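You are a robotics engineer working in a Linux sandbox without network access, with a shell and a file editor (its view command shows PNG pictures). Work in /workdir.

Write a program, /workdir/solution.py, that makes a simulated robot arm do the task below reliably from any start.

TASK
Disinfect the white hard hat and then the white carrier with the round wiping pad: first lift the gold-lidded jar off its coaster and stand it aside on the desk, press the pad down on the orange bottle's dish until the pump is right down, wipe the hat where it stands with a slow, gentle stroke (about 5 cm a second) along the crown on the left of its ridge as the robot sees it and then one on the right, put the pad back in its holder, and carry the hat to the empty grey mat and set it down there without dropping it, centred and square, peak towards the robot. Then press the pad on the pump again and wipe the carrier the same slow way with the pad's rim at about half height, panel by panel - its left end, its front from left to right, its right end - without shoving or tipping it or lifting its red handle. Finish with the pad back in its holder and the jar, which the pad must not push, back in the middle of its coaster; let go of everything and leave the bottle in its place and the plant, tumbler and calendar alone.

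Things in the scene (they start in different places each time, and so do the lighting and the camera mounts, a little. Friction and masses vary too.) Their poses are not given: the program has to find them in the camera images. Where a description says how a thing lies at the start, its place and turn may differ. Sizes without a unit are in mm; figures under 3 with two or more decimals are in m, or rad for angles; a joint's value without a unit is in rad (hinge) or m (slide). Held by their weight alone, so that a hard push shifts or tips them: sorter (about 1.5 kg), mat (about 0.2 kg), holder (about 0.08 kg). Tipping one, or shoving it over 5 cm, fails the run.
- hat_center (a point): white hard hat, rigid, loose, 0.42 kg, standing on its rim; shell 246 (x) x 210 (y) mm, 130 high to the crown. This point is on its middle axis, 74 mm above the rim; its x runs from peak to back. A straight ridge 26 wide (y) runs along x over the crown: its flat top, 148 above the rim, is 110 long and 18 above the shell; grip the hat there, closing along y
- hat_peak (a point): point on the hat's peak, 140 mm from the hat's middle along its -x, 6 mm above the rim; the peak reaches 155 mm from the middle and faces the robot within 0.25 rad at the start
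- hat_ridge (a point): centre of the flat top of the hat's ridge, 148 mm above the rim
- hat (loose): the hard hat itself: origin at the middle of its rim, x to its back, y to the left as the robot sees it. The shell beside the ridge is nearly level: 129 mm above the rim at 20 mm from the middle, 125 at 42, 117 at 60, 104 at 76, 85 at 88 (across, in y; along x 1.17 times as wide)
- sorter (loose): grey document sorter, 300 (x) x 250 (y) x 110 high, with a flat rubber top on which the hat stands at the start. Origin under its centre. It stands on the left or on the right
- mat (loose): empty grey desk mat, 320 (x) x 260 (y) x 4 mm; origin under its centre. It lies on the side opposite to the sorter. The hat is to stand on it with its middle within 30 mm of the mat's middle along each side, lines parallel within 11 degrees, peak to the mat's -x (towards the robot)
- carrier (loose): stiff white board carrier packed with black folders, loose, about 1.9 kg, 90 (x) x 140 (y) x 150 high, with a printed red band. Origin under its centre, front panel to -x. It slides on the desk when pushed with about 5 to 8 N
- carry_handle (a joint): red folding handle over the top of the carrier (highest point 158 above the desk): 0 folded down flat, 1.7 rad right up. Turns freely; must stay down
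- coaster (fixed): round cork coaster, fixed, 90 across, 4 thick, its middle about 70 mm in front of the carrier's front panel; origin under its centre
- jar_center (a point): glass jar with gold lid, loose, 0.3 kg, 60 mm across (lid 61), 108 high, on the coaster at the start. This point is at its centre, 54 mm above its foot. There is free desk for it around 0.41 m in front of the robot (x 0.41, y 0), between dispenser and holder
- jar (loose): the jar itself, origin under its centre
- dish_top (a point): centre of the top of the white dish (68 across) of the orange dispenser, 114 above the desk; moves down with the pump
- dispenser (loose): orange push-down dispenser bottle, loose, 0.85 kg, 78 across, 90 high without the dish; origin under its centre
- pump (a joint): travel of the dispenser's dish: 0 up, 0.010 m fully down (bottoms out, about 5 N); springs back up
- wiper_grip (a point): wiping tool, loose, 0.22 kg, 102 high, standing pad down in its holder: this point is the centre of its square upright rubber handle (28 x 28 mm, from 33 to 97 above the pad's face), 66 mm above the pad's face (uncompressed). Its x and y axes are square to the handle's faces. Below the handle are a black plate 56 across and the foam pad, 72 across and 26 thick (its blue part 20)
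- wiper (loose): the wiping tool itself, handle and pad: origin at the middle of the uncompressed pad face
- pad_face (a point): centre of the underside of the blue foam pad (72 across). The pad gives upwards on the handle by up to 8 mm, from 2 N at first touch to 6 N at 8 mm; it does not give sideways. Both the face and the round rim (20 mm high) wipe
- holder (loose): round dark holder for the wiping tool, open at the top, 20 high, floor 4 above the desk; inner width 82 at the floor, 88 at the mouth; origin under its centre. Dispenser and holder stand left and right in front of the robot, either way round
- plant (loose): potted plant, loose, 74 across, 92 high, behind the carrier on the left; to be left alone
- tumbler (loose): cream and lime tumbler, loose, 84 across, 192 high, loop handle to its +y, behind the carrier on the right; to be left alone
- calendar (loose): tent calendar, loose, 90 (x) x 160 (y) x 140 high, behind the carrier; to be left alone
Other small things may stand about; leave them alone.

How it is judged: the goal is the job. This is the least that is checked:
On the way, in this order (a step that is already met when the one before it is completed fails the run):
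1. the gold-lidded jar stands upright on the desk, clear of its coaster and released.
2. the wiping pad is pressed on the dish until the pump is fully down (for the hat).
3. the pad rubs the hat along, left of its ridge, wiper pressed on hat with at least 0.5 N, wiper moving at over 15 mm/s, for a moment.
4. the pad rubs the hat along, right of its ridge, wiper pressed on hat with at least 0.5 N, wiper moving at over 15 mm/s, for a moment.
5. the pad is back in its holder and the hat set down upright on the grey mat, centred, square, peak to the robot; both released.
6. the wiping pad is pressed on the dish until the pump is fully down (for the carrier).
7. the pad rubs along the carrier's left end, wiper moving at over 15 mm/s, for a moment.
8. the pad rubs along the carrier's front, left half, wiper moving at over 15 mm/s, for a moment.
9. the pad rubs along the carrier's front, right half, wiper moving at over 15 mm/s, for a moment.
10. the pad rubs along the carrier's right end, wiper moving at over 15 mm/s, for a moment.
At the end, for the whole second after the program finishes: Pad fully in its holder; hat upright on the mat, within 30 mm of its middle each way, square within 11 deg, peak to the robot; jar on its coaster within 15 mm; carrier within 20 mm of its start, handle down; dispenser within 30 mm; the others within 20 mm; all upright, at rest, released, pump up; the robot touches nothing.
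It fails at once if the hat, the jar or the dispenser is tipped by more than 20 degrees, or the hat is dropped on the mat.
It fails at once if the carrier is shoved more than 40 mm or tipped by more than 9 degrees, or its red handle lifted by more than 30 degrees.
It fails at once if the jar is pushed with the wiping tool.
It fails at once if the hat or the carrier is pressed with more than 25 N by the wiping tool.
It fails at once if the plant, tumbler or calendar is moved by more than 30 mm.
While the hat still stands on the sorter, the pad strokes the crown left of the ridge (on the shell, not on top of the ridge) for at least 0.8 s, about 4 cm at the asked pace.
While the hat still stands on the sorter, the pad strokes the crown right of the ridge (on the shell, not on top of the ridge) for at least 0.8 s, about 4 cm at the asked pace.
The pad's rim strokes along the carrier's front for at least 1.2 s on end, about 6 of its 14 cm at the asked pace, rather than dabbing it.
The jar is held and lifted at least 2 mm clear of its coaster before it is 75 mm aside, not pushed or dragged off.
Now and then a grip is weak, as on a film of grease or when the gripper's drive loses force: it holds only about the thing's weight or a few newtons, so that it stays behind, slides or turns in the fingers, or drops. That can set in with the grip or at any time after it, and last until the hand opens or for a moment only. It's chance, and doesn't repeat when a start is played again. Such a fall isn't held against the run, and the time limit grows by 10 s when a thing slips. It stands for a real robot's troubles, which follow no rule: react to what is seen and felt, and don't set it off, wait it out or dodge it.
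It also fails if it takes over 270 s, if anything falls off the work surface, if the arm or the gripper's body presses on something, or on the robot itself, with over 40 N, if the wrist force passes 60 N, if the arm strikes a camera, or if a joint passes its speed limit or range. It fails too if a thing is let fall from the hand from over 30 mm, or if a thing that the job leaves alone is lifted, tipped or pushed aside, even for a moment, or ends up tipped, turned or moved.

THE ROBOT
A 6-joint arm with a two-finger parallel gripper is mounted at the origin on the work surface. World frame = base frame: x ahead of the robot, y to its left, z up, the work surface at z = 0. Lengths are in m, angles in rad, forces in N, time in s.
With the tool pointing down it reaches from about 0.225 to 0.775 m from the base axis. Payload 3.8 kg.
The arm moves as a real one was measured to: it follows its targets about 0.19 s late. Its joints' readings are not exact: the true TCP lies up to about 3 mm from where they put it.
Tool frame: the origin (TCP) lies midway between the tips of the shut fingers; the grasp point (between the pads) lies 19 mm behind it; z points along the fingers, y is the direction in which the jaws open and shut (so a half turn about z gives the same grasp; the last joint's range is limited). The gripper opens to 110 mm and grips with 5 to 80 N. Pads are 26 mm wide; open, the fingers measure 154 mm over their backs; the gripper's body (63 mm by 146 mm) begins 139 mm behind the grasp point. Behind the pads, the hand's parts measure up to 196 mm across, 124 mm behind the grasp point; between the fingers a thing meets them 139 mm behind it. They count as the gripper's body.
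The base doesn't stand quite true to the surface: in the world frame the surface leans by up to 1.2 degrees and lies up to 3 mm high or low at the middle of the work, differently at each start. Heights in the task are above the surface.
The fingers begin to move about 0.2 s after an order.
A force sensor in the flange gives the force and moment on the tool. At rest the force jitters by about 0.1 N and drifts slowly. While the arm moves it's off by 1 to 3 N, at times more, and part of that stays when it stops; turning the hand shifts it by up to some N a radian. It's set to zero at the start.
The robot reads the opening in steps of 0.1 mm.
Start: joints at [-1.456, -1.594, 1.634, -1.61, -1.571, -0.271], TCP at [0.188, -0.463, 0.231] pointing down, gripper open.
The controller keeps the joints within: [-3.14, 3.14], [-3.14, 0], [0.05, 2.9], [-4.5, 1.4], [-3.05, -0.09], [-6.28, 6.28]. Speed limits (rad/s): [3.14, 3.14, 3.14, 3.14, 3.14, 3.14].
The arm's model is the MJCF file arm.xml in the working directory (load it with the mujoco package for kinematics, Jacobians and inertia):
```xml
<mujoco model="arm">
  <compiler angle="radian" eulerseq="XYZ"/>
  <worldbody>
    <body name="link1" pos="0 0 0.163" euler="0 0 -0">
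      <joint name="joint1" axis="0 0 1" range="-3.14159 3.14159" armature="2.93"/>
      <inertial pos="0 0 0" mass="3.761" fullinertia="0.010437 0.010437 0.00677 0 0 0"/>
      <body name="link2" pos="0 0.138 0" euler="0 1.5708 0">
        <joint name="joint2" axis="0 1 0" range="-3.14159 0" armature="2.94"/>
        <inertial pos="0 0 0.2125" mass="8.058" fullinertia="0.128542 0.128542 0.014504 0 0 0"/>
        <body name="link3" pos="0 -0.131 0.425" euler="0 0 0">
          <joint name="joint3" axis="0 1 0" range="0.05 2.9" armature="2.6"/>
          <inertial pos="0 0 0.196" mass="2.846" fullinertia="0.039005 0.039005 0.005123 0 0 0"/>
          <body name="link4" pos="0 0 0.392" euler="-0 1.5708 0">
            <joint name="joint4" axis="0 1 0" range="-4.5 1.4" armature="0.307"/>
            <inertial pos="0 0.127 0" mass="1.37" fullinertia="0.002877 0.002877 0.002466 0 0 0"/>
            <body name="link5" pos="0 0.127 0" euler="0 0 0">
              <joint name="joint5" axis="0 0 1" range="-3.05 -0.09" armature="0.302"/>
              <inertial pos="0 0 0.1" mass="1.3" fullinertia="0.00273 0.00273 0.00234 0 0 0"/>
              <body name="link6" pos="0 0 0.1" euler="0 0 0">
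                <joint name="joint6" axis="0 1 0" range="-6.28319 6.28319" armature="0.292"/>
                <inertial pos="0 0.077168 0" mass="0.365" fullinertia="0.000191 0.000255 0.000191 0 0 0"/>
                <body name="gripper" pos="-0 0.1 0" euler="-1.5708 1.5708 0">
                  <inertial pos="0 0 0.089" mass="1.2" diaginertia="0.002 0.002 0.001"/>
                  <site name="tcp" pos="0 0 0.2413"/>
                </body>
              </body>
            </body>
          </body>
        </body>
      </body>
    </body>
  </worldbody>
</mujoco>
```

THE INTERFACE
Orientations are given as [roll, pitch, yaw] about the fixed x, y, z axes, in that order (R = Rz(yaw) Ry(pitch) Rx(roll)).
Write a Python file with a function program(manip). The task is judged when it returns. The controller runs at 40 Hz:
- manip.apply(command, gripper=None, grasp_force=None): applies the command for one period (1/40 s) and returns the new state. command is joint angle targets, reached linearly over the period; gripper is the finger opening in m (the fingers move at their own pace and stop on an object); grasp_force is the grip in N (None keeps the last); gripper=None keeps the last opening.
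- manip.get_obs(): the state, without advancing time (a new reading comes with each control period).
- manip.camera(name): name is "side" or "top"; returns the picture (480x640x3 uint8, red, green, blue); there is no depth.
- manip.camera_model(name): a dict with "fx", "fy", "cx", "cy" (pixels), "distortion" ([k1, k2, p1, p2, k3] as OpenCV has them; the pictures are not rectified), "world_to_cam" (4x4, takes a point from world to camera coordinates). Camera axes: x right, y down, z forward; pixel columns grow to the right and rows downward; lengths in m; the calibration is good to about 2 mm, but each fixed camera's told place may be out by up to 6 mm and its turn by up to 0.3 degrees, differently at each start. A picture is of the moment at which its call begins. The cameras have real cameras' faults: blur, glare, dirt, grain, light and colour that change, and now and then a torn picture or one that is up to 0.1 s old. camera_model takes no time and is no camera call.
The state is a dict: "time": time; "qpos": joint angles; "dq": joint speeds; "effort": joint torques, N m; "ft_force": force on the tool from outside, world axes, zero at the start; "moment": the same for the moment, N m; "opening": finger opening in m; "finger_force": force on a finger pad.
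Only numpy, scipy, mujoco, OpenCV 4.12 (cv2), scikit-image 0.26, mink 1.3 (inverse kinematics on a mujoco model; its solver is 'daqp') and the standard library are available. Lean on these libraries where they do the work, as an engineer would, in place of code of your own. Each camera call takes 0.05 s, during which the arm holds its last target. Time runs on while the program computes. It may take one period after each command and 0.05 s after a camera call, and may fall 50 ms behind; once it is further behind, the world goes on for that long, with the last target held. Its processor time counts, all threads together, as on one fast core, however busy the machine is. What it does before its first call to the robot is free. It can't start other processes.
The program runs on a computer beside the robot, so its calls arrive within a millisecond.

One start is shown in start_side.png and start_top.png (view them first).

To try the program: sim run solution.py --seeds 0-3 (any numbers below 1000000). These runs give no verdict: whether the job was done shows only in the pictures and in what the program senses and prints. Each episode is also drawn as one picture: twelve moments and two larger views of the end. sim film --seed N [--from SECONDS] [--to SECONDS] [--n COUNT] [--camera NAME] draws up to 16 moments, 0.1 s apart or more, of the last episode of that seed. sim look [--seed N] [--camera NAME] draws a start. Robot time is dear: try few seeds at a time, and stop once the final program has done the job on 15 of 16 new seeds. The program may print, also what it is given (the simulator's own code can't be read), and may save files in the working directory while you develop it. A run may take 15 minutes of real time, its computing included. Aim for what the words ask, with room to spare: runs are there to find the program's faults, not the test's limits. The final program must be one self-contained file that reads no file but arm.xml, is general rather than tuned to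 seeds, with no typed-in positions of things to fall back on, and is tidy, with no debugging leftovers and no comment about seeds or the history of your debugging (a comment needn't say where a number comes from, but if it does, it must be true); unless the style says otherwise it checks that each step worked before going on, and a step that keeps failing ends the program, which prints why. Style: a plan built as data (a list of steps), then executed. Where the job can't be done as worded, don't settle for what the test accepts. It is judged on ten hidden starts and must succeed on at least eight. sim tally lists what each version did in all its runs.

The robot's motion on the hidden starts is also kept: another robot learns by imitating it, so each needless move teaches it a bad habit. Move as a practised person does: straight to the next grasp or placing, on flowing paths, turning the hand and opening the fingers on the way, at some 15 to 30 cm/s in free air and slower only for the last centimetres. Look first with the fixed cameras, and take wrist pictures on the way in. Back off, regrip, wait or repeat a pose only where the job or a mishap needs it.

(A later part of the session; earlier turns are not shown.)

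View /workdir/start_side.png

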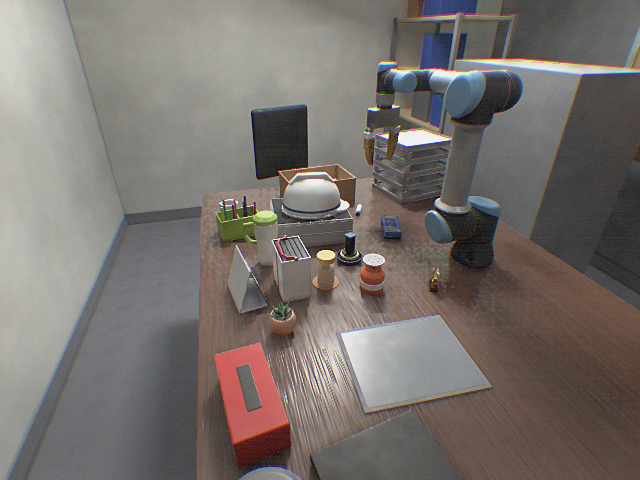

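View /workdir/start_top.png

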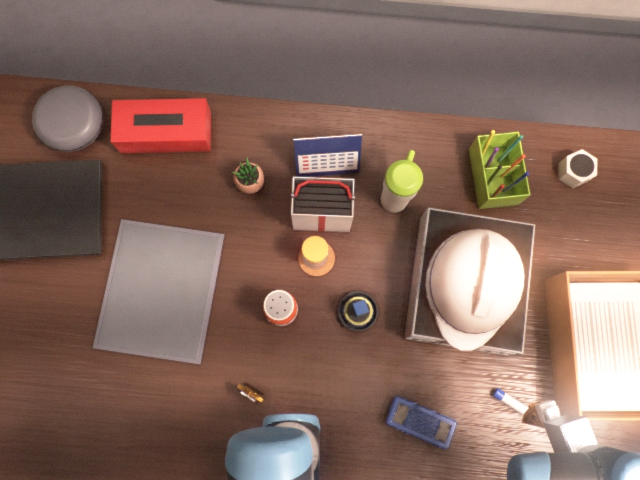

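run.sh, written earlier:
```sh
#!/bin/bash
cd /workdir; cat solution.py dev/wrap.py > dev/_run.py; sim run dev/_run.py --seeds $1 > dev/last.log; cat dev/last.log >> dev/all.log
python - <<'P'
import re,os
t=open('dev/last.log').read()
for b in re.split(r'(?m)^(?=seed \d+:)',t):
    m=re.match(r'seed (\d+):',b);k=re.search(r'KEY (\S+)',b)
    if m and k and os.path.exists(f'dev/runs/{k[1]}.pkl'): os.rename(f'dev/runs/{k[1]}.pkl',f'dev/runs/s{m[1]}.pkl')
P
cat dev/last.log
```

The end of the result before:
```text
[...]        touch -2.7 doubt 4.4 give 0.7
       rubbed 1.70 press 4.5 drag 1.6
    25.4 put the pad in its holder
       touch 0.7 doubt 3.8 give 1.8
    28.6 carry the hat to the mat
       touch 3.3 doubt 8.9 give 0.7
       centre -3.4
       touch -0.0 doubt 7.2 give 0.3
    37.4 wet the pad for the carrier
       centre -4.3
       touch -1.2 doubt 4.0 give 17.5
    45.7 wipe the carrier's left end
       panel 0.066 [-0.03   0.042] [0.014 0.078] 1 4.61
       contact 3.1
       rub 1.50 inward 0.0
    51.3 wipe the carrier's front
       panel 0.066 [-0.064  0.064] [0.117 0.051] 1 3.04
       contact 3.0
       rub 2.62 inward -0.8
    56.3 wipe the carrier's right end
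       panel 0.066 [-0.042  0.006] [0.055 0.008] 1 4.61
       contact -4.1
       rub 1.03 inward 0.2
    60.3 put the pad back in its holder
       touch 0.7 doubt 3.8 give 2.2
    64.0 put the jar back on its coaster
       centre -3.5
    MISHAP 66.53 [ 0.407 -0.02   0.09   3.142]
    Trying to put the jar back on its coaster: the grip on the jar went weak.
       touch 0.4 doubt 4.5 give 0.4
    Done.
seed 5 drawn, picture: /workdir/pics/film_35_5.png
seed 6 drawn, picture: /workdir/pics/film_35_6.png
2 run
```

```bash
cd /workdir; wc -l solution.py; cat > dev/ed.py <<'E'
class Ed:
    def __init__(s): s.s=open('/workdir/solution.py').read()
    def rep(s,a,b):
        assert s.s.count(a)==1,(s.s.count(a),a)
        s.s=s.s.replace(a,b)
    def between(s,a,b,new):
        i=s.s.index(a);j=s.s.index(b,i);s.s=s.s[:i]+new+s.s[j:]
    def save(s): open('/workdir/solution.py','w').write(s.s)
E
PYTHONPATH=dev python - <<'E'
from ed import *
e=Ed()
e.rep('''    def roomy_yaw(self, name, xy, yaws):
        """Of the yaws, the nearest one to the hand's that leaves room for the open fingers."""
        grip = GRIPS[name]
''','''    def jar_yaw(self, xy):
        """Jaws along y, or as nearly so as leaves room for the open fingers round a jar there."""
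        grip, turns = GRIPS["jar"], fan(1.5, .1)
        yaws = self.unwound(0) + turns
''')
e.rep("grip.depth - .01, [name])",'grip.depth - .01, ["jar"])')
e.rep("abs(yaws - self.arm.target[3]) + 200","abs(turns) + 200")
e.rep("np.maximum(.030 - room.min","np.maximum(.022 - room.min")
e.rep("return self.roomy_yaw(name, pose[:2], nearest(0, now, np.pi) + fan(1.5, .1))","return self.jar_yaw(pose[:2])")
e.rep('self.roomy_yaw("jar", spot, self.arm.target[3] + fan(1.5, .1))','self.jar_yaw(spot)')
e.rep('''        coaster = self.scene.pose("coaster")
        self.put(coaster[:2], COASTER_TOP, self.grip_yaw("jar", coaster))''','''        spot = self.scene.pose("coaster")[:2]
        self.put(spot, COASTER_TOP, self.jar_yaw(spot))''')
e.save()
E
cat > dev/wrap.py <<'E'

_program = program
def program(manip):
    import pickle,traceback
    log=[];pics=[];J=[];end=None
    _init=Job.__init__
    def init(s,m): _init(s,m);J.append(s)
    Job.__init__=init
    class M:
        def __getattr__(s,k): return getattr(manip,k)
        def camera(s,n):
            p=manip.camera(n);pics.append((log[-1]['time'] if log else 0,n,p));return p
        def apply(s,q,g=None,f=None):
            o=manip.apply(q,g,f);a=J[0].arm
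            log.append(dict(o,t=a.target,p=a.pose,g=g,held=J[0].held and J[0].held.name));return o
    key='%.5f'%manip.camera_model('top')['world_to_cam'][0][3]
    print('KEY',key)
    try:
        _program(M())
        j=J[0]
        if not j.held:
            j.follow(j.arch(j.lookout[:2],j.lookout[2],j.arm.target[3]));j.arm.settle(.003)
            v=View(j.manip,3);s0=survey(View(type('F',(),dict(camera_model=lambda s,n:manip.camera_model(n),camera=lambda s,n,it=iter(pics[:3]):next(it)[2]))(),3));out=[]
            for n,ref,base in(('hat','mat',.004),('jar','coaster',.004),('wiper','holder',.004),('holder','holder',0),('carrier',)*2+(0,),('dispenser',)*2+(0,),('plant',)*2+(0,),('tumbler',)*2+(0,),('calendar',)*2+(0,),('sorter',)*2+(0,)):
                yaws=fan(.78,.26) if n=='wiper' else s0[ref][2]+(fan(.12,.04) if n in('hat','carrier','calendar','sorter') else fan(0,1))
                p,m=v.find(n,around(s0[ref],.03),yaws,base);d=p-s0[ref]
                out.append('%s %.0f,%.0f'%(n[:4],d[0]*1e3,d[1]*1e3)+(' %.1fdeg'%np.degrees(d[2]) if n in('hat','carrier') else '')+(' m%.2f'%m if m<.55 else ''))
            print('END',' | '.join(out))
    finally:
        pickle.dump(dict(log=log,pics=pics,top_m=manip.camera_model('top'),side_m=manip.camera_model('side')),open('dev/runs/%s.pkl'%key,'wb'))
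E
cat > dev/short.py <<'E'
import re
t=open('/workdir/dev/last.log').read()
t=re.sub(r'\n    KEY.*|\n  printed:|\n    [\d.]+ (find|lift).*|\nseed \d+ drawn.*','',t)
t=re.sub(r'\n       ',' | ',t).replace("  peaks (forces smoothed over 0.04 s; joint_speed as a share of its limit): "," ")
t=re.sub(r'(MISHAP.*)\n    Trying to [^:]*:',r'  !! \1',t)
for a,b in(("wet the pad for the","pump"),("wipe the carrier's ",""),("wipe the hat ","hat "),(" of its ridge",""),("put the pad back in its holder","stow"),("put the pad in its holder","stow"),("put the jar back on its coaster","jar back"),("stand the jar aside","park"),("carry the hat to the mat","carry"),("doubt ","±"),("touch","t"),("give","g"),("centre","c"),("panel ","")): t=t.replace(a,b)
print(t)
E
sed -i 's#^cat dev/last.log$#python dev/short.py#' dev/run.sh; dev/run.sh 0-2
```

```text
1021 solution.py
seed 0: ran (74.28 s, 0.63 s of it while the program computed)
 {'wrist_N': 16.52, 'joint_speed': 0.5}
    0.0 park | c 2.9 | offset [ 0.  -2.8] 3.14 | t 2.5 ±5.5 g 0.3
    7.1 pump hat | c -6.1 | offset [-6.1 -2.7] 4.44 | t 2.5 ±7.4 g 18.2
    14.4 hat left | t 2.8 ±7.9 g 0.7 | rubbed 1.72 press 3.0 drag 0.8
    19.0 hat right | t -1.0 ±4.9 g 0.7 | rubbed 1.70 press 4.0 drag 1.2
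    22.8 stow | t 0.3 ±3.8 g 2.9
    26.5 carry | t 2.2 ±8.6 g 0.7 | c 2.1 | t 0.5 ±5.4 g 0.4
    35.8 pump carrier | c -1.1 | t -0.2 ±3.9 g 18.3
    43.3 left end | 0.122 [-0.042  0.042] [0.042 0.123] 1 4.79 | contact -0.8 | rub 1.75 inward 0.8
    48.1 front | 0.066 [-0.064  0.064] [0.018 0.105] 1 3.22 | contact -0.7 | rub 2.62 inward 0.7
    53.4 right end | 0.066 [-0.042  0.042] [0.114 0.04 ] 1 1.65 | contact -0.8 | rub 1.75 inward 0.7
    57.9 stow | t 0.3 ±3.8 g 1.8
    61.2 jar back | c 0.0
      !! MISHAP 64.02 [0.404 0.    0.11  3.142] the jar stayed behind. | c -0.0 | t 1.9 ±4.5 g 0.6
    Done.
    END hat -1,1 1.5deg | jar -1,1 | wipe -1,1 | hold 1,0 | carr 0,0 -0.0deg | disp -0,-0 | plan -0,0 | tumb 0,0 | cale 0,0 | sort 0,0
seed 1: ran (75.48 s, 0.63 s of it while the program computed)
 {'wrist_N': 17.01, 'joint_speed': 0.52}
    0.0 park | c 11.6 | offset [  0.  -11.2] 3.14 | t 2.7 ±5.7 g 0.3
    7.3 pump hat | c -4.9 | offset [  5.4 -11. ] 2.15 | t -2.8 ±9.3 g 15.6
    15.1 hat left | t 3.4 ±6.4 g 0.7 | rubbed 1.80 press 2.9 drag 0.8
    19.1 hat right | t -1.7 ±5.9 g 0.7 | rubbed 1.72 press 4.3 drag 1.6
    23.0 stow | t 0.7 ±3.8 g 1.0
    27.1 carry | t 1.4 ±8.6 g 0.7 | c 0.9 | t -1.3 ±5.1 g 0.6
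    37.2 pump carrier | c 2.4 | t 0.9 ±4.1 g 18.3
    45.1 left end | 0.066 [0.008 0.042] [0.004 0.034] 2 4.63 | contact -0.8 | rub 0.75 inward 0.3 | rub 0.75 inward -0.2
    51.5 front | 0.066 [-0.064  0.064] [0.088 0.118] 1 3.05 | contact -0.9 | rub 2.62 inward -0.3
    56.9 right end | 0.066 [-0.042  0.042] [0.13  0.051] 1 4.63 | contact 0.0 | rub 1.75 inward 0.2
    61.2 stow | t 0.7 ±3.8 g 1.1
    64.7 jar back | c 0.0 | t 1.4 ±4.4 g 0.6
    Done.
    END hat -3,0 -1.9deg | jar -1,1 | wipe 0,2 | hold -2,0 | carr 0,-0 -0.0deg | disp 0,0 | plan 0,-0 | tumb 0,-0 | cale 0,-0 | sort 0,-0
seed 2: ran (76.14 s, 0.67 s of it while the program computed)
 {'wrist_N': 17.42, 'joint_speed': 0.45}
    0.0 park | c 2.3 | offset [ 0.  -2.2] 3.14 | t -0.1 ±5.7 g 0.3
    7.3 pump hat | c -9.3 | offset [-9.  -2.2] 4.63 | t -4.5 ±8.7 g 17.9
    15.3 hat left | t 0.7 ±5.0 g 0.7 | rubbed 1.77 press 3.4 drag 0.9
    20.8 hat right | t -2.0 ±4.3 g 0.7 | rubbed 1.70 press 4.1 drag 1.3
    24.7 stow | t 0.7 ±3.8 g 1.8
    27.9 carry | t -0.7 ±8.9 g 0.3 | c 0.3 | t -0.4 ±6.7 g 0.7
    37.0 pump carrier | c -2.4 | t -0.8 ±4.0 g 17.9
    45.6 left end | 0.066 [-0.042  0.042] [0.038 0.103] 1 4.82 | contact -0.8 | rub 1.75 inward 0.5
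    51.9 front | 0.066 [-0.064  0.064] [0.116 0.054] 1 3.25 | contact -0.9 | rub 2.62 inward 0.1
    57.2 right end | 0.066 [-0.042  0.042] [0.084 0.034] 1 1.68 | contact -0.6 | rub 1.75 inward 0.5
    61.7 stow | t 0.3 ±3.8 g 3.3
    65.5 jar back | c 0.0 | t 1.1 ±4.5 g 0.3
    Done.
    END hat 3,1 1.2deg | jar -0,1 | wipe -2,1 | hold -0,-0 | carr -0,0 -0.0deg | disp 0,-0 | plan 0,0 | tumb -0,0 | cale -0,0 | sort 0,-0
3 run
```

```bash
cd /workdir; PYTHONPATH=dev python - <<'E'
from ed import *
e=Ed()
e.rep('Grip(.061, .090,','Grip(.061, .096,')
e.rep('Grip(.028, .056,','Grip(.028, .060,')
e.rep('"plant": [(0, 0, .039, .092)]','"plant": [(0, 0, .041, .092)]')
e.rep('"calendar": [(.045, .080, 0, .140)]','"calendar": [(.045, .080, .003, .140)]')
e.rep("((.014, .3), (.008, .15), (.004, 0))","((.012, .3), (.006, .15), (.003, .1), (.001, 0))")
e.rep("CARRIER_HALF[1], .042, .3),\n    \"front","CARRIER_HALF[1], .044, .25),\n    \"front")
e.rep("CARRIER_HALF[1], .042, .3),\n}","CARRIER_HALF[1], .044, .25),\n}")
e.rep("free > .9","free > .8");e.rep("free + .08 *","free + .04 *")
e.rep("first - end < PRESS - .005","first - end < PRESS / 2")
e.between('    def rub(','    def wipe_panel','''    def rub(self, out, along, goal, zero):
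        """Slides along a panel as far as the goal, or until something is in the way, pressing far
        less than would move the carrier. Returns the longest unbroken time in touch."""
        arm, start = self.arm, self.arm.target
        distance = (goal - self.foot()[0]) @ along
        forward, ticks = np.sign(distance) * along, int(abs(distance) / (WIPE * DT)) + 3
        drift, run, longest = 0., 0., 0.
        for tick in range(ticks):
            force = self.sideways(zero, GRIPS["wiper"].depth)
            if tick > 8 and force @ forward < -2:
                arm.stop_at(arm.pose)
                break
            excess = np.clip(force @ out - 1.5, -1.5, 2.5)
            drift += .002 * excess * DT
            speed = WIPE * min(1, (tick + 1) / 4, (ticks - tick) / 4)
            arm.nudge((speed * forward + (.0015 * excess + drift) * out) * DT)
            run = run + DT if force @ out > .25 else 0
            longest = max(longest, run)
            if (start - arm.target)[:2] @ out > .005:
                raise Slip("the pad gives way beside the carrier")
        print("   rub %.2f/%.2f in %.1f" % (longest, ticks * DT, (start - arm.target)[:2] @ out * 1e3))  # DEV
        return longest

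''')
e.rep("first, legs = 0, [s[-1] - s[0]]","first, goals = 0, s[[-1]]")
e.rep("first, legs = -1, [-legs[0], legs[0]]","first, goals = -1, s[[0, -1]]")
e.rep("len(legs)","len(goals)")
e.rep("self.rub(out, along, leg, zero) for leg in legs","self.rub(out, along, middle + goal * along, zero) for goal in goals")
e.rep("min(1.6, .7 * abs(legs[0]) / WIPE)","min(1.6, .6 * np.ptp(s) / WIPE)")
e.save()
E
sim run dev/cap.py --seeds 24-95 > dev/cap.log; python - <<'E'
import re,os
t=open('dev/cap.log').read()
for s,k in re.findall(r'seed (\d+):.*?printed:\s+(\S+)',t,re.S):
    if os.path.exists(f'dev/cap/{k}.pkl'): os.rename(f'dev/cap/{k}.pkl',f'dev/cap/s{s}.pkl')
    else: print('dup',s)
E
cd dev; cat > tight.py <<'E'
from tv import *
for s in range(96):
    try: d=load(s)
    except: continue
    sc=S.Scene(S.View(Fake(d),3));j=S.Job.__new__(S.Job);j.scene=sc
    j.arm=type('A',(),dict(target=np.array([0,0,0,1.96])))
    jy=j.jar_yaw(sc.pose('jar')[:2])
    sp=sc.parking_spot();fl=sc.parking_flaw(sp);sc.place('jar',sp,0,0);m=sc.pose('mat');sc.place('hat',m[:2],m[2],.004)
    out=[]
    if fl>.002: out.append(f'park {sp} flaw {fl:.3f}')
    if abs(jy-np.pi)>.01: out.append(f'jaryaw {jy:.2f}')
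    for n,p in S.PANELS.items():
        c=sc.pose('carrier');o=S.unit(c[2]+p.facing);a=S.unit(c[2]+p.facing+np.pi/2)
        h,ss,r=j.free_stroke(p,c[:2]+(p.distance+S.PAD)*o,a)
        if h>.07 or r.min()<.01 or np.ptp(ss)<1.2*p.half: out.append(f'{n} h{h} s {ss[0]:.3f}..{ss[-1]:.3f} room {r[0]:.3f} {r.min():.3f} {r[-1]:.3f}')
    if out: print(s,out)
E
python tv.py 24 96; python tight.py
```

```text
0.3259140460000012
carrier [0.693 0.704 0.709 0.807] [88 32 38] [ 0.565  0.    -0.122] [0.699 0.065 0.106]
jar [0.547 0.735 0.806 0.88 ] [56 90 89] [ 0.447  0.    -0.   ] [0.587 0.081 0.   ]
coaster [0.402 0.566 0.59  0.777] [56 61 41] [ 0.45   0.001 -0.   ] [0.586 0.089 0.   ]
wiper [0.78  0.806 0.82  0.869] [32 88 90] [ 0.387  0.072 -0.828] [0.504 0.186 0.864]
dispenser [0.898 0.901 0.904 0.94 ] [72 56 46] [ 0.384  0.067 -0.   ] [0.498 0.188 0.   ]
hat [0.741 0.801 0.813 0.883] [88 32 47] [ 0.448  0.288 -0.214] [0.575 0.41  0.255]
sorter [0.471 0.474 0.529 0.692] [87 74 59] [ 0.454  0.291 -0.098] [0.582 0.412 0.098]
mat [0.583 0.731 0.736 0.848] [84 78 32] [ 0.454  0.293 -0.105] [0.577 0.406 0.098]
plant [0.472 0.525 0.525 0.629] [61 72 47] [ 0.716  0.119 -0.   ] [0.818 0.221 0.   ]
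tumbler [0.709 0.721 0.724 0.827] [56 29 88] [ 0.712  0.174 -0.   ] [0.814 0.281 0.   ]
calendar [0.54  0.622 0.65  0.815] [61 75 39] [ 0.744  0.001 -0.468] [0.903 0.064 0.458]
0 ['left end h0.066 s 0.004..0.044 room 0.001 0.001 0.008']
1 ['left end h0.066 s 0.010..0.044 room 0.004 0.004 0.034']
6 ['right end h0.066 s -0.044..0.006 room 0.056 0.007 0.007']
10 ['left end h0.066 s -0.004..0.044 room 0.007 0.007 0.033']
15 ['left end h0.066 s 0.016..0.044 room 0.003 0.003 0.029']
20 ['left end h0.066 s -0.044..0.006 room 0.052 0.007 0.007']
26 ['park [ 0.385 -0.005] flaw 0.002']
27 ['left end h0.066 s -0.006..0.044 room 0.013 0.013 0.061']
30 ['front h0.066 s -0.064..0.064 room 0.007 0.007 0.075']
32 ['right end h0.066 s -0.044..0.000 room 0.025 0.007 0.007']
34 ['front h0.066 s -0.050..0.064 room 0.007 0.007 0.097']
46 ['front h0.066 s -0.064..0.046 room 0.099 0.007 0.007', 'right end h0.066 s -0.002..0.044 room 0.006 0.006 0.051']
Traceback (most recent call last):
  File "/workdir/dev/tight.py", line 14, in <module>
    h,ss,r=j.free_stroke(p,c[:2]+(p.distance+S.PAD)*o,a)
           ~~~~~~~~~~~~~^^^^^^^^^^^^^^^^^^^^^^^^^^^^^^^^
  File "/workdir/solution.py", line 882, in free_stroke
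    raise Failure("there is no room for the pad beside the carrier")
solution.Failure: there is no room for the pad beside the carrier
```

```bash
cd /workdir/dev; python - <<'E'
s=open('tight.py').read()
s=s.replace("        h,ss,r=j.free_stroke(p,c[:2]+(p.distance+S.PAD)*o,a)\n","""        try: h,ss,r=j.free_stroke(p,c[:2]+(p.distance+S.PAD)*o,a)
        except S.Failure: out.append(n+' NONE');continue
""")
open('tight.py','w').write(s)
E
python tight.py | tail -n +13;  python tv.py 47 71 >/dev/null
```

View /workdir/dev/z.png

```text
51 ['left end h0.066 s -0.008..0.044 room 0.013 0.013 0.063', 'right end NONE']
53 ['right end h0.066 s -0.044..-0.006 room 0.026 0.004 0.004']
55 ['left end h0.066 s 0.006..0.044 room 0.007 0.007 0.043']
58 ['right end h0.066 s -0.044..-0.006 room 0.036 0.006 0.006']
61 ['left end h0.066 s 0.020..0.044 room 0.002 0.002 0.020', 'right end NONE']
63 ['park [0.415 0.025] flaw 0.003', 'right end h0.066 s -0.044..0.004 room 0.014 0.007 0.007']
65 ['right end h0.066 s -0.044..-0.008 room 0.029 0.004 0.004']
66 ['right end h0.066 s -0.044..-0.008 room 0.039 0.006 0.006']
68 ['left end h0.066 s -0.004..0.044 room 0.008 0.008 0.053']
73 ['front h0.066 s -0.048..0.064 room 0.007 0.007 0.068']
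76 ['left end h0.066 s 0.006..0.044 room 0.007 0.007 0.043']
79 ['right end h0.066 s -0.044..0.008 room 0.061 0.014 0.014']
81 ['left end h0.066 s -0.004..0.044 room 0.013 0.013 0.060']
83 ['right end h0.066 s -0.044..-0.014 room 0.022 0.001 0.001']
84 ['right end NONE']
89 ['front h0.066 s -0.064..0.046 room 0.107 0.007 0.007', 'right end h0.066 s -0.008..0.044 room 0.007 0.007 0.057']
90 ['front h0.066 s -0.062..0.064 room 0.007 0.007 0.104']
```

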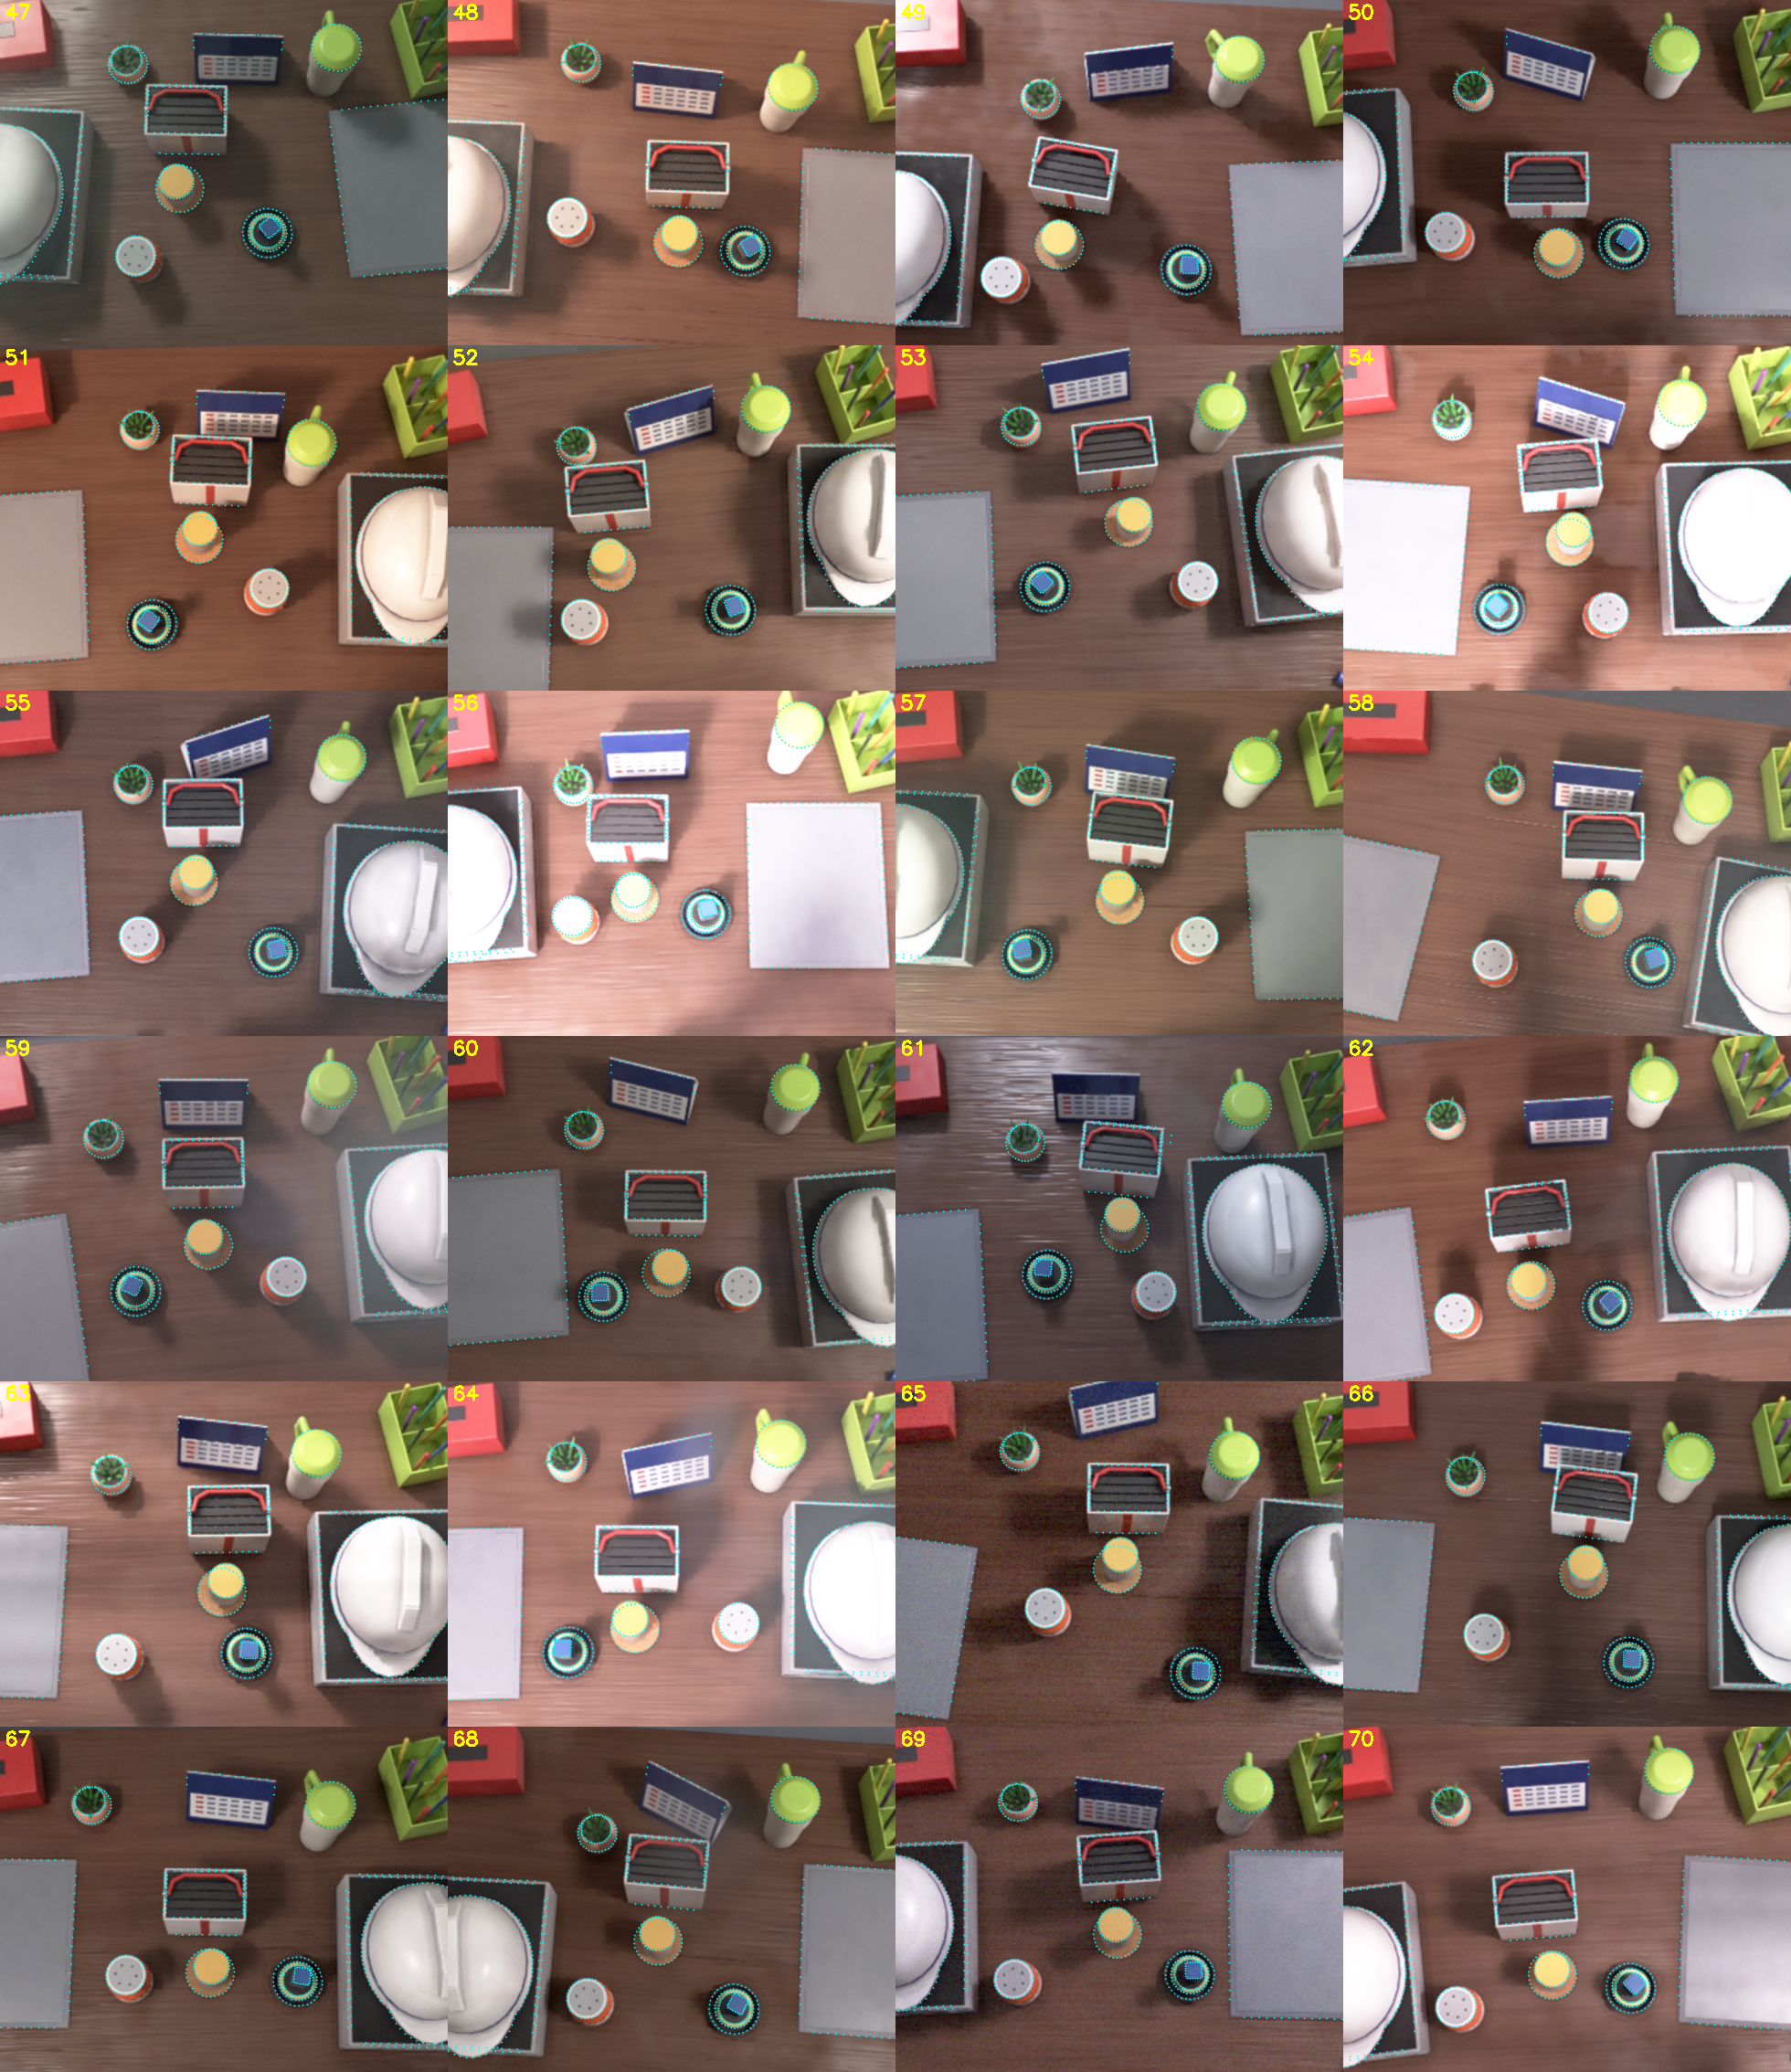

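```bash
cd /workdir; PYTHONPATH=dev python - <<'E'
from ed import *
e=Ed()
e.rep("BLUE, LIME = np.array([(-.7, 0, 1), (-.3, 1, -.7)])","BLUE, NAVY, LIME = np.array([(-.7, 0, 1), (-1, 0, .8), (-.3, 1, -.7)])")
e.rep(".136, BLUE",".136, NAVY");e.rep("ends, z, BLUE","ends, z, NAVY")
e.rep("(.70, .92, -.14, .14)","(.70, .95, -.14, .14)")
e.rep('"tumbler": [(0, 0, .055, .192)],','"tumbler": [(.008, 0, .043, .192)],     # longer in x, where the fingers outreach the pad')
e.rep("(.066, .100, .122)","(.066, .098, .116, .120)")
e.rep('line, height - .007,','line, height - .005,');e.rep("min(now, height) - .007","min(now, height) - .005")
e.save()
E
cd dev; python tv.py 0 96 | grep cal; python tight.py | grep -E "NONE|h0.[01][19]|^(51|84|83|61) "; ./run.sh 0,15,20,46,51,61
```

```text
calendar [0.73  0.751 0.781 0.862] [72 68 38] [ 0.75   0.001 -0.478] [0.901 0.066 0.457]
51 ['left end h0.066 s -0.008..0.044 room 0.013 0.013 0.063', 'right end h0.066 s -0.044..-0.022 room 0.016 0.002 0.002']
61 ['left end h0.066 s -0.012..0.044 room 0.006 0.006 0.034', 'right end h0.116 s -0.044..0.044 room 0.085 0.032 0.032']
83 ['right end h0.066 s -0.044..-0.004 room 0.028 0.003 0.003']
84 ['right end h0.066 s -0.044..-0.016 room 0.024 0.002 0.002']
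seed 0: ran (72.48 s, 0.66 s of it while the program computed)
 {'wrist_N': 17.75, 'joint_speed': 0.51}
    0.0 park | c 2.8 | offset [ 0.  -2.7] 3.14 | t 0.1 ±5.5 g 0.3
    7.4 pump hat | c -5.7 | offset [-5.6 -2.6] 4.44 | t 2.2 ±7.4 g 18.0
    14.7 hat left | t 2.4 ±7.9 g 0.7 | rubbed 1.77 press 3.5 drag 0.9
    19.4 hat right | t -1.8 ±4.9 g 0.3 | rubbed 1.70 press 4.3 drag 1.3
    23.2 stow | t 0.3 ±3.8 g 2.2
    26.9 carry | t 2.9 ±8.6 g 0.7 | c 2.1 | t -0.6 ±5.4 g 0.2
    36.2 pump carrier | c -1.3 | t -0.2 ±3.9 g 18.2
    43.7 left end | 0.066 [0.012 0.044] [0.001 0.007] 2 4.79 | contact -0.6 | rub 0.70/0.70 in 0.0 | rub 0.70/0.70 in 0.2
    48.4 front | 0.066 [-0.064  0.064] [0.018 0.104] 1 3.22 | contact -0.6 | rub 2.62/2.62 in 0.4
    53.7 right end | 0.066 [-0.044  0.044] [0.117 0.031] 1 1.65 | contact -0.8 | rub 1.82/1.83 in 0.6
    58.2 stow | t 0.3 ±3.8 g 2.6
    61.6 jar back | c 0.0 | t 0.6 ±4.5 g 0.2
    Done.
    END hat 0,2 1.1deg | jar -1,1 | wipe -1,1 | hold 1,0 | carr 0,0 -0.0deg | disp 0,-0 | plan -0,0 | tumb 0,0 | cale 0,0 | sort 0,0
seed 15: ran (77.76 s, 0.63 s of it while the program computed)
 {'wrist_N': 17.07, 'joint_speed': 0.58}
    0.0 park | c 4.7 | offset [ 0.  -4.5] 3.14 | t -0.7 ±5.9 g 0.4
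    7.7 pump hat | c 2.5 | offset [ 2.5 -4.5] 4.4 | t -5.3 ±9.9 g 18.3
    16.1 hat left | t 1.6 ±4.7 g 0.7 | rubbed 1.77 press 3.2 drag 1.1
    21.8 hat right | t -2.7 ±4.4 g 0.7 | rubbed 1.70 press 4.3 drag 1.5
    25.7 stow | t 0.3 ±3.8 g 1.0
    28.7 carry | t -2.3 ±8.9 g 0.6 | c -0.9 | t -0.3 ±7.0 g 0.6
    38.2 pump carrier | c -3.2 | t -0.4 ±4.0 g 18.4
    47.3 left end | 0.066 [0.016 0.044] [0.002 0.028] 2 4.68 | contact -0.8 | rub 0.63/0.62 in 0.4 | rub 0.60/0.60 in -0.2
    53.2 front | 0.066 [-0.064  0.064] [0.079 0.13 ] 1 3.11 | contact 1.3 | rub 2.62/2.62 in 0.2
    58.4 right end | 0.066 [-0.044  0.044] [0.118 0.052] 1 4.68 | contact -0.8 | rub 1.82/1.83 in 0.5
    62.9 stow | t 0.7 ±3.8 g 2.6
    66.7 jar back | c 0.3 | t 1.4 ±4.4 g 0.3
    Done.
    END hat 8,-11 -7.4deg m0.50 | jar -1,0 | wipe 1,1 | hold 1,1 | carr 0,0 0.0deg | disp 0,-0 | plan -0,-0 | tumb -0,0 | cale 0,-0 | sort 0,0
seed 20: ran (77.33 s, 0.63 s of it while the program computed)
 {'wrist_N': 15.66, 'joint_speed': 0.46}
    0.0 park | c -3.4 | offset [-0.   3.3] 3.14 | t -0.2 ±4.7 g 0.4
    7.1 pump hat | c 1.3 | offset [-1.3  3.2] 1.78 | t -4.1 ±10.1 g 24.3
    15.9 hat left | t 1.3 ±5.1 g 0.7 | rubbed 1.75 press 3.7 drag 0.9
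    21.2 hat right | t -1.1 ±6.0 g 0.6 | rubbed 1.72 press 4.1 drag 1.3
    25.1 stow | t -0.1 ±3.8 g 1.8
    28.6 carry | t 0.5 ±8.9 g 1.0 | c -3.4 | t -1.6 ±6.8 g 0.3
    38.2 pump carrier | c -2.5 | t 0.6 ±4.2 g 18.7
    47.5 left end | 0.066 [-0.044  0.006] [0.052 0.007] 1 4.79 | contact -1.6 | rub 1.05/1.05 in 0.8
    52.2 front | 0.066 [-0.064  0.064] [0.012 0.066] 1 3.22 | contact -2.9 | rub 2.45/2.62 in 1.5
    59.4 right end | 0.066 [-0.044  0.044] [0.112 0.058] 1 1.65 | contact 1.9 | rub 1.82/1.83 in 1.9
    63.6 stow | t -0.0 ±3.8 g 2.2
    67.2 jar back | c -0.0 | t 7.0 ±3.9 g 0.5
    Done.
    END hat -0,-3 -1.0deg | jar 0,0 | wipe 1,-2 | hold -0,-0 | carr 0,0 -0.1deg | disp 0,0 | plan 0,-0 | tumb -0,-0 | cale -0,0 | sort 0,-0
seed 46: ran (76.77 s, 0.67 s of it while the program computed)
 {'wrist_N': 15.46, 'joint_speed': 0.56}
    0.0 park | c -0.3 | offset [-0.   0.3] 3.14 | t 0.1 ±4.7 g 0.4
    7.0 pump hat | c 2.5 | offset [-2.5  0.3] 1.84 | t 3.8 ±8.7 g 18.3
    14.6 hat left | t -0.1 ±5.3 g 0.3 | rubbed 1.80 press 3.5 drag 0.8
    20.0 hat right | t -2.9 ±5.0 g 0.3 | rubbed 1.70 press 4.3 drag 1.3
    23.9 stow | t 0.7 ±3.8 g 2.6
    27.1 carry | t -2.2 ±9.0 g 0.3 | c -1.5 | t 1.0 ±6.9 g 0.6
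    36.3 pump carrier | c -1.9 | t 0.0 ±4.1 g 18.3
    45.0 left end | 0.066 [-0.044  0.044] [0.049 0.09 ] 1 4.61 | contact -0.8 | rub 1.82/1.83 in -0.1
    51.3 front | 0.066 [-0.064  0.046] [0.099 0.007] 1 3.04 | contact -2.8 | rub 2.25/2.25 in -0.4
    56.4 right end | 0.066 [-0.002  0.044] [0.007 0.052] 2 4.61 | contact 0.8 | rub 0.98/0.98 in 0.3 | rub 0.95/0.95 in -0.0
    62.6 stow | t 1.2 ±3.8 g 1.5
    66.2 jar back | t 1.1 ±4.0 g 0.4
    Done.
    END hat 2,-1 1.7deg | jar -0,0 | wipe -0,-1 | hold -1,-2 | carr -0,-0 -0.1deg | disp 0,-0 | plan 0,-0 | tumb -0,-0 | cale 0,-0 | sort 0,0
seed 51: ran (73.76 s, 0.66 s of it while the program computed)
 {'wrist_N': 17.28, 'joint_speed': 0.47}
    0.0 park | c 8.4 | offset [ 0.  -8.1] 3.14 | t -1.2 ±6.5 g 0.6
    7.9 pump hat | c -1.9 | offset [-2.2 -8. ] 4.06 | t 2.3 ±7.1 g 18.0
    15.0 hat left | t 2.0 ±7.1 g 0.3 | rubbed 1.72 press 3.3 drag 0.8
    19.2 hat right | t -0.6 ±5.7 g 0.7 | rubbed 1.70 press 3.7 drag 1.1
    23.1 stow | t 0.4 ±3.8 g 2.2
    27.1 carry | t -2.2 ±8.6 g 0.6 | c 1.5 | t -0.4 ±5.7 g 0.7
    37.2 pump carrier | c 1.3 | t 0.2 ±3.8 g 18.2
    44.8 left end | 0.066 [-0.008  0.044] [0.014 0.063] 1 4.64 | contact 0.1 | rub 1.10/1.10 in 0.4
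    50.3 front | 0.066 [-0.064  0.064] [0.112 0.068] 1 3.07 | contact -4.5 | rub 2.62/2.62 in 0.2
    56.0 right end | 0.066 [-0.044 -0.022] [0.015 0.001] 1 4.64 | contact 1.1 | rub 0.50/0.50 in 0.3
    58.8 stow | t 1.1 ±3.8 g 1.5
    62.7 jar back | c 0.0 | t 0.9 ±4.6 g 0.2
    Done.
    END hat 2,-1 -2.3deg | jar 0,1 | wipe -1,1 | hold -0,0 | carr 0,-0 0.0deg | disp 0,0 | plan 0,-0 | tumb 0,0 | cale -0,-0 | sort 0,-0
seed 61: ran (91.09 s, 0.89 s of it while the program computed)
 {'wrist_N': 17.28, 'joint_speed': 0.48}
    0.0 park | c -0.9 | offset [-0.   0.9] 3.14 | t -1.6 ±6.5 g 0.4
    7.8 pump hat | c -4.4 | offset [-4.2  0.9] 4.62 | t -1.8 ±6.7 g 18.3
    15.3 hat left | t -0.7 ±6.3 g 0.3 | rubbed 1.75 press 3.0 drag 1.0
    19.5 hat right | t -1.0 ±5.7 g 0.3 | rubbed 1.70 press 3.5 drag 1.6
    23.4 stow | t 0.7 ±3.8 g 2.6
    27.3 carry | t -3.4 ±8.6 g 0.7 | c 0.9 | t -1.8 ±5.4 g 0.6
    36.9 pump carrier | c 1.3 | t -0.0 ±4.0 g 18.4
    44.4 left end | 0.066 [-0.012  0.044] [0.006 0.034] 2 4.61 | contact 0.6 | rub 1.17/1.18 in -0.1 | rub 1.17/1.18 in 0.2
    51.0 front | 0.066 [-0.064  0.064] [0.09  0.032] 1 3.03 | contact -3.1 | rub 2.62/2.62 in 0.7
    56.5 right end | 0.116 [-0.044  0.044] [0.086 0.033] 1 4.61
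      !! MISHAP 57.32 [ 0.602 -0.13   0.149  3.8  ] bumped into something. | refind wiper 0.0 [ 0.324 -0.119  0.562] 0.82824254 0.0 | refind wiper 0.11 [ 0.445 -0.097  1.325] 0.48767027 0.0 | c -1.9 | offset [-3.4  1.4] 2.13 | 0.116 [-0.044  0.044] [0.086 0.033] 1 1.46 | contact -1.4 | rub 1.82/1.83 in 1.2
    73.6 stow | t 0.8 ±4.8 g 2.6
    78.0 jar back | c 0.3
      !! MISHAP 80.69 [0.396 0.01  0.083 3.142] the grip on the jar went weak. | c -0.0 | t 0.9 ±4.3 g 0.4
    Done.
    END hat 3,-1 -1.7deg | jar 0,0 | wipe -0,1 | hold 1,1 | carr 0,0 -0.0deg | disp 0,-0 | plan 0,-0 m0.50 | tumb -0,0 | cale 0,0 | sort 1,-3
6 run
```

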